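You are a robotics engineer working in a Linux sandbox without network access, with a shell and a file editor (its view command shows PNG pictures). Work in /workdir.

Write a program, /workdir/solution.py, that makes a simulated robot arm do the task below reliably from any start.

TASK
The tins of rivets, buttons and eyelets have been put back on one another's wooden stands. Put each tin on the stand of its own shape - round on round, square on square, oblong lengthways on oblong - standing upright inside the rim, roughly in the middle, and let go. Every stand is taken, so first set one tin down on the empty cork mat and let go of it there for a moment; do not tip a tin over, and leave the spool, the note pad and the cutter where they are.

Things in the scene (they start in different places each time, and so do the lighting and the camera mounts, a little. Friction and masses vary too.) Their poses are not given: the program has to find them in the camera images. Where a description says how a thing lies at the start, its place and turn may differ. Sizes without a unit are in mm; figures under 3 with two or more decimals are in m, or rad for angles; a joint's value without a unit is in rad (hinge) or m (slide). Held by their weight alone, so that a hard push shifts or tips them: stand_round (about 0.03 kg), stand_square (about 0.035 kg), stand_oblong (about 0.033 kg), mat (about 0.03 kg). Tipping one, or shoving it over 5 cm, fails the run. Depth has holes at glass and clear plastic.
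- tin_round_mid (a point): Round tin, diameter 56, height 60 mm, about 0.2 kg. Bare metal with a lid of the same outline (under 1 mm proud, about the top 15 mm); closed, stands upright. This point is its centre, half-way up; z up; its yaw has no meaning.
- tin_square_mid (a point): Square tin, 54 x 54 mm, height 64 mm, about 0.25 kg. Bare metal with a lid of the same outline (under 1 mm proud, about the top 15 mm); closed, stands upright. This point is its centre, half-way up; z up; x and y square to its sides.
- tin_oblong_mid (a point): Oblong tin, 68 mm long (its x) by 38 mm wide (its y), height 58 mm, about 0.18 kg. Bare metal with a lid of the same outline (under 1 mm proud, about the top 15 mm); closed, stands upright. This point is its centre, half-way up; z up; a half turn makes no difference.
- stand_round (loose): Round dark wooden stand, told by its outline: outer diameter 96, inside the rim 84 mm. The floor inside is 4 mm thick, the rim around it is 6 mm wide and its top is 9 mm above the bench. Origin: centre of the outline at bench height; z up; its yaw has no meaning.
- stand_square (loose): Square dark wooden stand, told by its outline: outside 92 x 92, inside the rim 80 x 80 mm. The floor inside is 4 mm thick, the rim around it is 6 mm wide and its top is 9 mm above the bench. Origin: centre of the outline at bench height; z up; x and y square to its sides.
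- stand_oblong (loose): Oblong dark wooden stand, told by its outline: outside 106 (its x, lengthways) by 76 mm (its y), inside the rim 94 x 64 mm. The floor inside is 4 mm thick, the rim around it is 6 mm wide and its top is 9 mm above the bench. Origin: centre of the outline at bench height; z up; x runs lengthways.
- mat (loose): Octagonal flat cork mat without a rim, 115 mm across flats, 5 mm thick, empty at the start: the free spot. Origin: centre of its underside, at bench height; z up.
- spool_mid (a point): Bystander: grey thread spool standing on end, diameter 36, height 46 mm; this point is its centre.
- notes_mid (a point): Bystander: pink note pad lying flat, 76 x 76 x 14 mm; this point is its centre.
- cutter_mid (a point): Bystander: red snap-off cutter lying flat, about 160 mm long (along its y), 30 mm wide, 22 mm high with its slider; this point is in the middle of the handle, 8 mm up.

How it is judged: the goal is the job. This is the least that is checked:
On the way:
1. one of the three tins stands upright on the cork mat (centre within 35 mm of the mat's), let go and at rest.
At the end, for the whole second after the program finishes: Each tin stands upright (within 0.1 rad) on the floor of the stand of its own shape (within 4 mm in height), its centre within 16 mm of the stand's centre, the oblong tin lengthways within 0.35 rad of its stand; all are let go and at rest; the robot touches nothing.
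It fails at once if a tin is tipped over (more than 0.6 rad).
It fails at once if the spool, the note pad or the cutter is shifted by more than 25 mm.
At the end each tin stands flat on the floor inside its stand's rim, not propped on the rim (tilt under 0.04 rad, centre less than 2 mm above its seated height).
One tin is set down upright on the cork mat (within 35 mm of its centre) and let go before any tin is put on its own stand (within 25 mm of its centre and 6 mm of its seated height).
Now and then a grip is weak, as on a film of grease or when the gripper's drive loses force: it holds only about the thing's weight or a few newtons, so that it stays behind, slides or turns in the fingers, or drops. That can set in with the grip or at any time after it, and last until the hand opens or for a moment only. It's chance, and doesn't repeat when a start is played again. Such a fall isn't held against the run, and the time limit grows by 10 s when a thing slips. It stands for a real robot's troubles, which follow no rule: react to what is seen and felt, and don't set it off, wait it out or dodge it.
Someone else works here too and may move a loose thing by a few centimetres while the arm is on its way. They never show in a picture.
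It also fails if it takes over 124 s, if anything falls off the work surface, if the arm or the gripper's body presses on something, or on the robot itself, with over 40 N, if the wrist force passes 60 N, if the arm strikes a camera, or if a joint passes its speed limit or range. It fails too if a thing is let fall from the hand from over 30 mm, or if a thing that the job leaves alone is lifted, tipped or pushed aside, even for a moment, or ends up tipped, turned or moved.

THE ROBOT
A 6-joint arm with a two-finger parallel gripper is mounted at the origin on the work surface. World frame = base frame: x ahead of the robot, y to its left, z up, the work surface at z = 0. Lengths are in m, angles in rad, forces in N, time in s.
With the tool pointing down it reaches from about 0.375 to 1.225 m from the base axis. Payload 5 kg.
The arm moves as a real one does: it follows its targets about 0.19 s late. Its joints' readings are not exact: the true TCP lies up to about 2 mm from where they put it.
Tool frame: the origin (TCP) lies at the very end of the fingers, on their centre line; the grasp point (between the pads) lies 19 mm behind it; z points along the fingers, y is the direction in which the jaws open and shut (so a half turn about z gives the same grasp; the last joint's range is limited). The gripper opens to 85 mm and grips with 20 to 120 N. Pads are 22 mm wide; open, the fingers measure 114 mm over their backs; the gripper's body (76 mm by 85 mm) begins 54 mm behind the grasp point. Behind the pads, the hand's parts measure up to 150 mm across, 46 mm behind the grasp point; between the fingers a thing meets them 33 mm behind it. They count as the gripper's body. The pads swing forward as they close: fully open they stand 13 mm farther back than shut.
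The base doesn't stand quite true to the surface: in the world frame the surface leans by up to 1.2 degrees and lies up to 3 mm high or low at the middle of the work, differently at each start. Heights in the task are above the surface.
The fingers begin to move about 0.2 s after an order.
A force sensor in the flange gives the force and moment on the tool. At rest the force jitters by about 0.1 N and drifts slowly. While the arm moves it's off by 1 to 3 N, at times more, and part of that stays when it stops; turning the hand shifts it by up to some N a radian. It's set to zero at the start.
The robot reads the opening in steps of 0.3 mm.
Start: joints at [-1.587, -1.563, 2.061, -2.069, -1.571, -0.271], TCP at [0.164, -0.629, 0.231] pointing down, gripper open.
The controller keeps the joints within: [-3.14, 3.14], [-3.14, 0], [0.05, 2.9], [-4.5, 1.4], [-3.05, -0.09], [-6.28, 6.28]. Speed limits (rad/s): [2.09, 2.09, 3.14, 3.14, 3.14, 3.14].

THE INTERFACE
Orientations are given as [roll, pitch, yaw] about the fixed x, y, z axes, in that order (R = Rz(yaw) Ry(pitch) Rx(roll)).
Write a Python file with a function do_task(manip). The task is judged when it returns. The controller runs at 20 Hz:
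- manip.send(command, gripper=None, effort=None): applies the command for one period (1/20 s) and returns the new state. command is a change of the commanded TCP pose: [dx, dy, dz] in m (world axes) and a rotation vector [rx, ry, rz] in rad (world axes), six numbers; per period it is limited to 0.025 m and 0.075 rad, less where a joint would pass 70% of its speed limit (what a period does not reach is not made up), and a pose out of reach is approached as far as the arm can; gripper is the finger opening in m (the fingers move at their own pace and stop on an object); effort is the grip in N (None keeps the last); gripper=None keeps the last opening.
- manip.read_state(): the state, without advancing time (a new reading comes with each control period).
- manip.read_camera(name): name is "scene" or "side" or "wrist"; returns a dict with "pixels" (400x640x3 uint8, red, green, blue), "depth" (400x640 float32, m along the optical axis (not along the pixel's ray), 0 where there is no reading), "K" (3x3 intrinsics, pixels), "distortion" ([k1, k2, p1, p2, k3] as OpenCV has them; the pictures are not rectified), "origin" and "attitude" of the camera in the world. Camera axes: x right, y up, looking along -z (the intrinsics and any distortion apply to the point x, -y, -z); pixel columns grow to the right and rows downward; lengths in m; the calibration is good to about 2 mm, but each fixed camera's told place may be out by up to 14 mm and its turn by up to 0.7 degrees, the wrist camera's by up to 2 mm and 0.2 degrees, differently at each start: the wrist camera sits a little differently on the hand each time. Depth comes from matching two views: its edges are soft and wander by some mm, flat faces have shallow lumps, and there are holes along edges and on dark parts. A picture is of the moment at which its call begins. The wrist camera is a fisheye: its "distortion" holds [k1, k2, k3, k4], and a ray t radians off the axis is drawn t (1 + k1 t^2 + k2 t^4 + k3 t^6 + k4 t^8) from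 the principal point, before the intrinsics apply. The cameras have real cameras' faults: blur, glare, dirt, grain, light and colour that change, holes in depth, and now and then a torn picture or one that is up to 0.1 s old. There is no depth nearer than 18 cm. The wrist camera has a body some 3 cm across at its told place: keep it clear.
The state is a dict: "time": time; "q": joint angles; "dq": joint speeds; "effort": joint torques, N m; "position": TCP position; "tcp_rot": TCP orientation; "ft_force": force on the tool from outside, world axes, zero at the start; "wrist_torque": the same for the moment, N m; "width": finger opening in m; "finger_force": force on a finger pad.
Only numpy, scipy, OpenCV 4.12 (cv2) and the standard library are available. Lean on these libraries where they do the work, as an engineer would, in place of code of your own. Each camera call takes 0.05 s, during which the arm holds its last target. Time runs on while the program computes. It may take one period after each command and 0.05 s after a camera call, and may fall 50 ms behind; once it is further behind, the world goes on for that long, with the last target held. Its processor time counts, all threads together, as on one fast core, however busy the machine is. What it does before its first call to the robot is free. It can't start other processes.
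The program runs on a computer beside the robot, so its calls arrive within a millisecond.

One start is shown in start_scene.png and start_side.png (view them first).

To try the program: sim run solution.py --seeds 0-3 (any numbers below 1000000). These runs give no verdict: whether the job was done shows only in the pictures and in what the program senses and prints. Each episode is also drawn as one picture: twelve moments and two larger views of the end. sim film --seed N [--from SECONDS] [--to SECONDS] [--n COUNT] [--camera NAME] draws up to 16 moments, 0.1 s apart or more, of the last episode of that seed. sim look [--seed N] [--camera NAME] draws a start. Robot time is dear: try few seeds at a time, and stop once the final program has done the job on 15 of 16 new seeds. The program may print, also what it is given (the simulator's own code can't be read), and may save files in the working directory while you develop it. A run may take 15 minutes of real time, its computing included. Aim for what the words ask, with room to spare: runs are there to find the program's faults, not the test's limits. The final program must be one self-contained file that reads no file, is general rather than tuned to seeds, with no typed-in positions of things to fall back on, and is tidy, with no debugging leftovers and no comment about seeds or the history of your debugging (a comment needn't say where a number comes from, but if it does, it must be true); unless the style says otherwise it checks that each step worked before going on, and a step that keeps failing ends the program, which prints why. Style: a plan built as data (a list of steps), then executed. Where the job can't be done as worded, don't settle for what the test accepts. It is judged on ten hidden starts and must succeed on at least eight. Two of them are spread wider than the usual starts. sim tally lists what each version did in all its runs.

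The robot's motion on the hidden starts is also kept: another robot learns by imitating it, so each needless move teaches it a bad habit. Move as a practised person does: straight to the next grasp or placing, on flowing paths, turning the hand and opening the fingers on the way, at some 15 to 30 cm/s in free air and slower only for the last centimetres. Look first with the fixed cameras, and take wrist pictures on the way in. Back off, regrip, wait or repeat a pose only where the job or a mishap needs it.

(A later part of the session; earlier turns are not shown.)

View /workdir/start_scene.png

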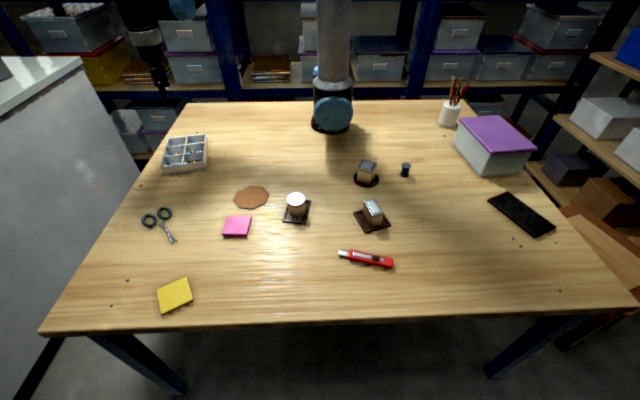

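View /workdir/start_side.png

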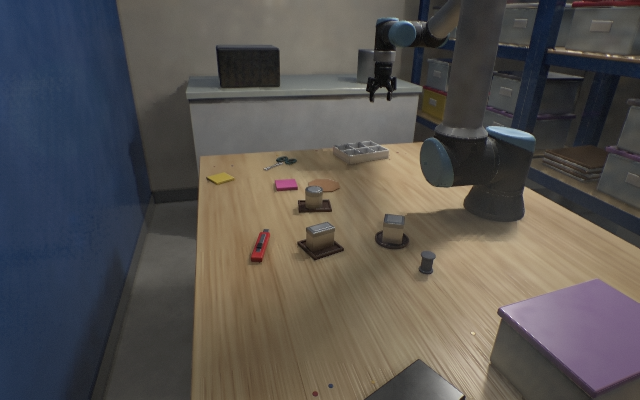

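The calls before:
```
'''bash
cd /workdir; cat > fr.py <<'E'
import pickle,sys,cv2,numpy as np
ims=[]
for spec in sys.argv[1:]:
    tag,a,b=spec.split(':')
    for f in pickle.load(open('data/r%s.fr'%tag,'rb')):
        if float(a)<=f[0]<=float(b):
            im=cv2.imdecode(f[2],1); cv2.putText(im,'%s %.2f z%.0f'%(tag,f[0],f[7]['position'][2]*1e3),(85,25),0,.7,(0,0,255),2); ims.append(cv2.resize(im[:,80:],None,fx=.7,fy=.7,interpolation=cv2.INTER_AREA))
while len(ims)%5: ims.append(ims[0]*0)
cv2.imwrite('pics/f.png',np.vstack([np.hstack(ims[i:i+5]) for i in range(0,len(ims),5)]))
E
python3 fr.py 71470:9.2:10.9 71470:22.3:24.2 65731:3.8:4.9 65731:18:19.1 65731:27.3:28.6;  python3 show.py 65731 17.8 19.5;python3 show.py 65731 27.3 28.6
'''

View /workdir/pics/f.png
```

```text
17.84 c[553.5   2.   39.7] m[ 0.2 -0.4 24.7] yaw -0.04 w 70.1/70 ff 0 F[1.8 4.6 0.6] v[ -0.   0. -10.]
17.89 c[553.5   2.   35.4] m[ 0.2 -0.3 21.9] yaw -0.04 w 70.1/70 ff 0 F[2.2 5.  0.7] v[-0.  0. -8.]
17.94 c[553.5   2.   32. ] m[ 0.2 -0.2 18.8] yaw -0.04 w 70.1/70 ff 0 F[ 2.2  4.3 -0.6] v[-0.  0. -7.]
17.99 c[553.5   2.   29.4] m[ 0.1 -0.1 15.6] yaw -0.04 w 70.1/70 ff 0 F[ 1.3  3.9 -0. ] v[-0.  0. -5.]
18.04 c[553.5   2.   27.6] m[ 0.  -0.1 12.5] yaw -0.04 w 70.1/70 ff 0 F[ 1.6  4.6 -0.5] v[-0.  0. -4.]
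18.09 c[553.5   2.   26.3] m[-0.  -0.   9.7] yaw -0.04 w 70.1/0 ff 0 F[ 2.3  3.5 -0.1] v[-0.  0. -2.]
18.14 c[553.5   2.   25.6] m[-0.1 -0.   7.2] yaw -0.04 w 70.1/0 ff 0 F[1.9 3.5 0.1] v[-0.  0. -1.]
18.19 c[553.5   2.   25.2] m[-0.1  0.   5.1] yaw -0.04 w 70.1/0 ff 0 F[1.9 3.7 0.8] v[-0.  0. -1.]
18.24 c[553.5   2.   25. ] m[-0.1  0.   3.4] yaw -0.04 w 70.1/0 ff 0 F[1.8 3.8 0.6] v[-0.  0. -0.]
18.29 c[553.5   2.   24.9] m[-0.1  0.   2.2] yaw -0.04 w 64.2/0 ff 0 F[ 1.8  3.7 -0.4] v[-0.  0. -0.]
18.34 c[553.5   2.   24.9] m[-0.1  0.   1.3] yaw -0.04 w 56.9/0 ff 0 F[1.6 3.9 0.5] v[-0.  0. -0.]
18.39 c[553.5   2.   24.9] m[-0.1  0.   0.8] yaw -0.04 w 49.6/0 ff 0 F[1.6 3.8 0.3] v[-0.  0. -0.]
18.44 c[553.5   2.   24.9] m[-0.   0.   0.5] yaw -0.04 w 42.0/0 ff 0 F[0.9 4.  0.6] v[-0.  0. -0.]
18.49 c[553.5   2.   24.9] m[ 0.1 -0.1  0.4] yaw -0.04 w 37.8/0 ff 22 F[0.7 4.5 4.2] v[-0.  0. -0.]
18.59 c[553.5   2.   24.9] m[ 0.3 -0.1  0.4] yaw -0.04 w 37.8/0 ff 23 F[-1.4  4.6  9.3] v[0. 0. 0.]
      18.59 ('done', 'pick', 'oblong tin', np.float64(0.021373292017020543), 0.037822999999999996)
18.64 c[553.5   2.   32. ] m[ 0.3 -0.1 -6.7] yaw -0.04 w 37.8/0 ff 23 F[-1.1  4.4  9.6] v[0. 0. 9.]
18.69 c[553.5   2.   39.8] m[  0.1  -0.  -14.3] yaw -0.04 w 37.8/0 ff 21 F[ 1.3  3.7 -2.8] v[ 0.  0. 16.]
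18.74 c[553.5   2.   50.8] m[ -0.3   0.1 -23.3] yaw -0.04 w 37.8/0 ff 12 F[ 1.   3.1 -2.5] v[ 0.  0. 22.]
18.79 c[555.6   0.8  60.4] m[ -2.5   1.3 -28.5] yaw -0.03 w 37.8/0 ff 9 F[ 1.   4.4 -2. ] v[ 4. -2. 19.]
18.84 c[559.9  -1.6  68.2] m[ -6.5   3.6 -29.8] yaw -0.01 w 37.8/0 ff 7 F[ 0.5  4.9 -1.4] v[ 9. -5. 16.]
18.89 c[566.3  -5.3  74.3] m[-11.9   6.7 -28.3] yaw 0.01 w 37.8/0 ff 5 F[-0.5  4.5  0.2] v[13. -7. 12.]
18.99 c[580.6 -13.5  81.2] m[-20.   11.6 -19.7] yaw 0.03 w 34.7/0 ff 0 F[-1.8  5.4 -0.7] v[ 19. -11.   9.]
      18.99 watch 0.75 slide 30 pitch 0.00 shift -4.0 False
19.04 c[590.2 -18.9  95.2] m[-23.3  13.5 -26.8] yaw 0.03 w 26.7/0 ff 0 F[1.4 3.2 0.7] v[13. -7. 19.]
19.09 c[594.3 -21.6 106.2] m[-21.5  12.8 -31.7] yaw 0.03 w 18.7/70 ff 0 F[ 0.8  4.  -1.8] v[ 8. -5. 22.]
19.14 c[596.2 -23.4 117.2] m[-17.4  11.1 -35.6] yaw 0.03 w 10.8/70 ff 0 F[ 0.9  2.8 -2. ] v[ 4. -4. 22.]
19.19 c[595.8 -24.2 128.2] m[-11.3   8.4 -37.9] yaw 0.03 w 2.8/70 ff 0 F[ 1.1  3.1 -1.4] v[-1. -2. 22.]
19.24 c[593.2 -23.9 139.2] m[ -4.1   5.2 -39.1] yaw 0.03 w 0.0/70 ff 0 F[ 3.1  3.5 -0.4] v[-5.  1. 22.]
19.29 c[588.4 -22.6 150.2] m[  3.5   1.7 -39.8] yaw 0.03 w 5.9/70 ff 0 F[ 3.   3.8 -1.9] v[-10.   3.  22.]
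19.34 c[581.4 -20.1 161.2] m[ 11.3  -2.1 -40.2] yaw 0.03 w 13.5/70 ff 0 F[ 2.2  3.8 -1.1] v[-14.   5.  22.]
19.39 c[573.1 -16.7 171.3] m[ 18.3  -5.8 -39.4] yaw 0.03 w 20.8/70 ff 0 F[ 3.3  1.4 -0.8] v[-17.   7.  20.]
19.49 c[562.6 -12.4 183.8] m[ 20.2  -7.6 -30. ] yaw 0.03 w 35.7/70 ff 0 F[ 1.9  3.4 -0.1] v[-14.   6.  17.]
27.32 c[482.2 261.4  67.2] m[ -1.1   2.2 -28.4] yaw 0.73 w 53.8/0 ff 22 F[-0.1  5.2 -3.5] v[ 1. -5. 19.]
27.38 c[483.5 256.7  74.8] m[ -2.3   6.8 -29.6] yaw 0.75 w 53.8/0 ff 22 F[-0.8  6.6 -3.4] v[ 3. -9. 15.]
27.43 c[485.5 249.6  80.8] m[ -3.8  13.  -27.9] yaw 0.78 w 53.8/0 ff 22 F[-0.1  6.5 -2. ] v[  4. -14.  12.]
27.52 c[489.8 233.6  87.5] m[ -5.9  22.3 -19.1] yaw 0.85 w 53.8/0 ff 22 F[-1.1  7.3 -1.7] v[  6. -21.   9.]
      27.52 watch 0.87 slide 0 pitch 0.00 shift 0.0 False
27.57 c[495.4 213.4  91. ] m[ -9.5  35.9 -15.8] yaw 0.92 w 53.8/0 ff 22 F[ 0.3  5.6 -0.6] v[  7. -27.   5.]
27.62 c[499.1 199.9  91.8] m[-11.1  42.1 -11.4] yaw 0.96 w 53.8/0 ff 22 F[-0.1  8.7 -1.4] v[  7. -27.   2.]
27.68 c[502.8 186.4  92.2] m[-12.   45.7  -7.8] yaw 1.01 w 53.8/0 ff 22 F[ 0.3  6.  -0.4] v[  7. -27.   1.]
27.73 c[506.5 172.9  92.3] m[-12.4  47.6  -5. ] yaw 1.05 w 53.8/0 ff 22 F[-0.8  6.8 -2. ] v[  7. -27.   0.]
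27.77 c[510.2 159.4  92.4] m[-12.6  48.6  -3.1] yaw 1.09 w 53.8/0 ff 22 F[-1.7  6.3 -1.1] v[  7. -27.   0.]
27.82 c[513.9 145.9  92.4] m[-12.8  49.1  -1.9] yaw 1.14 w 53.8/0 ff 22 F[-2.7  6.3 -0.5] v[  7. -27.   0.]
27.93 c[519.4 125.6  92.4] m[-10.9  42.4  -0.7] yaw 1.20 w 53.8/0 ff 22 F[-3.3  7.2 -1.1] v[  7. -27.   0.]
      27.98 watch 0.45 slide 0 pitch 0.00 shift 0.0 False
28.03 c[525.  105.4  92.4] m[-9.3 36.4 -0.4] yaw 1.27 w 53.8/0 ff 22 F[-0.3  5.  -2.4] v[  7. -27.   0.]
28.08 c[528.7  91.9  92.4] m[-11.   41.8  -0.4] yaw 1.31 w 53.8/0 ff 22 F[-1.1  8.4 -1.9] v[  7. -27.   0.]
28.18 c[534.2  71.6  92.4] m[-10.6  40.2  -0.3] yaw 1.37 w 53.8/0 ff 22 F[-3.6  8.8 -1.7] v[  7. -27.   0.]
      28.26 watch 0.46 slide 8 pitch 0.30 shift -1.5 True
      28.26 fit square stand d[ 6.3 -5.3] sup 0.06 agr 0.55 pin 0.02
28.31 c[539.9  54.9  97.5] m[-8.7 29.9 -5.3] yaw 1.42 w 53.8/0 ff 22 F[-1.4  3.9 -2.2] v[  8. -22.   7.]
28.36 c[542.9  45.9  99. ] m[-10.2  32.3  -6.6] yaw 1.44 w 53.8/0 ff 22 F[-1.8  7.  -3.4] v[  6. -18.   3.]
28.46 c[546.8  34.4 100.2] m[-8.7 26.8 -4.7] yaw 1.46 w 53.8/0 ff 22 F[-2.   6.8 -1.6] v[  5. -15.   2.]
      28.52 watch 0.46 slide 8 pitch 0.30 shift -1.5 True
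      28.52 fit square stand d[-0.3 17.8] sup 0.04 agr 0.13 pin 0.02
28.57 c[549.6  26.1 100.4] m[-5.8 18.4 -1.9] yaw 1.47 w 53.8/0 ff 22 F[-2.   3.9 -1.8] v[  4. -11.   0.]
```

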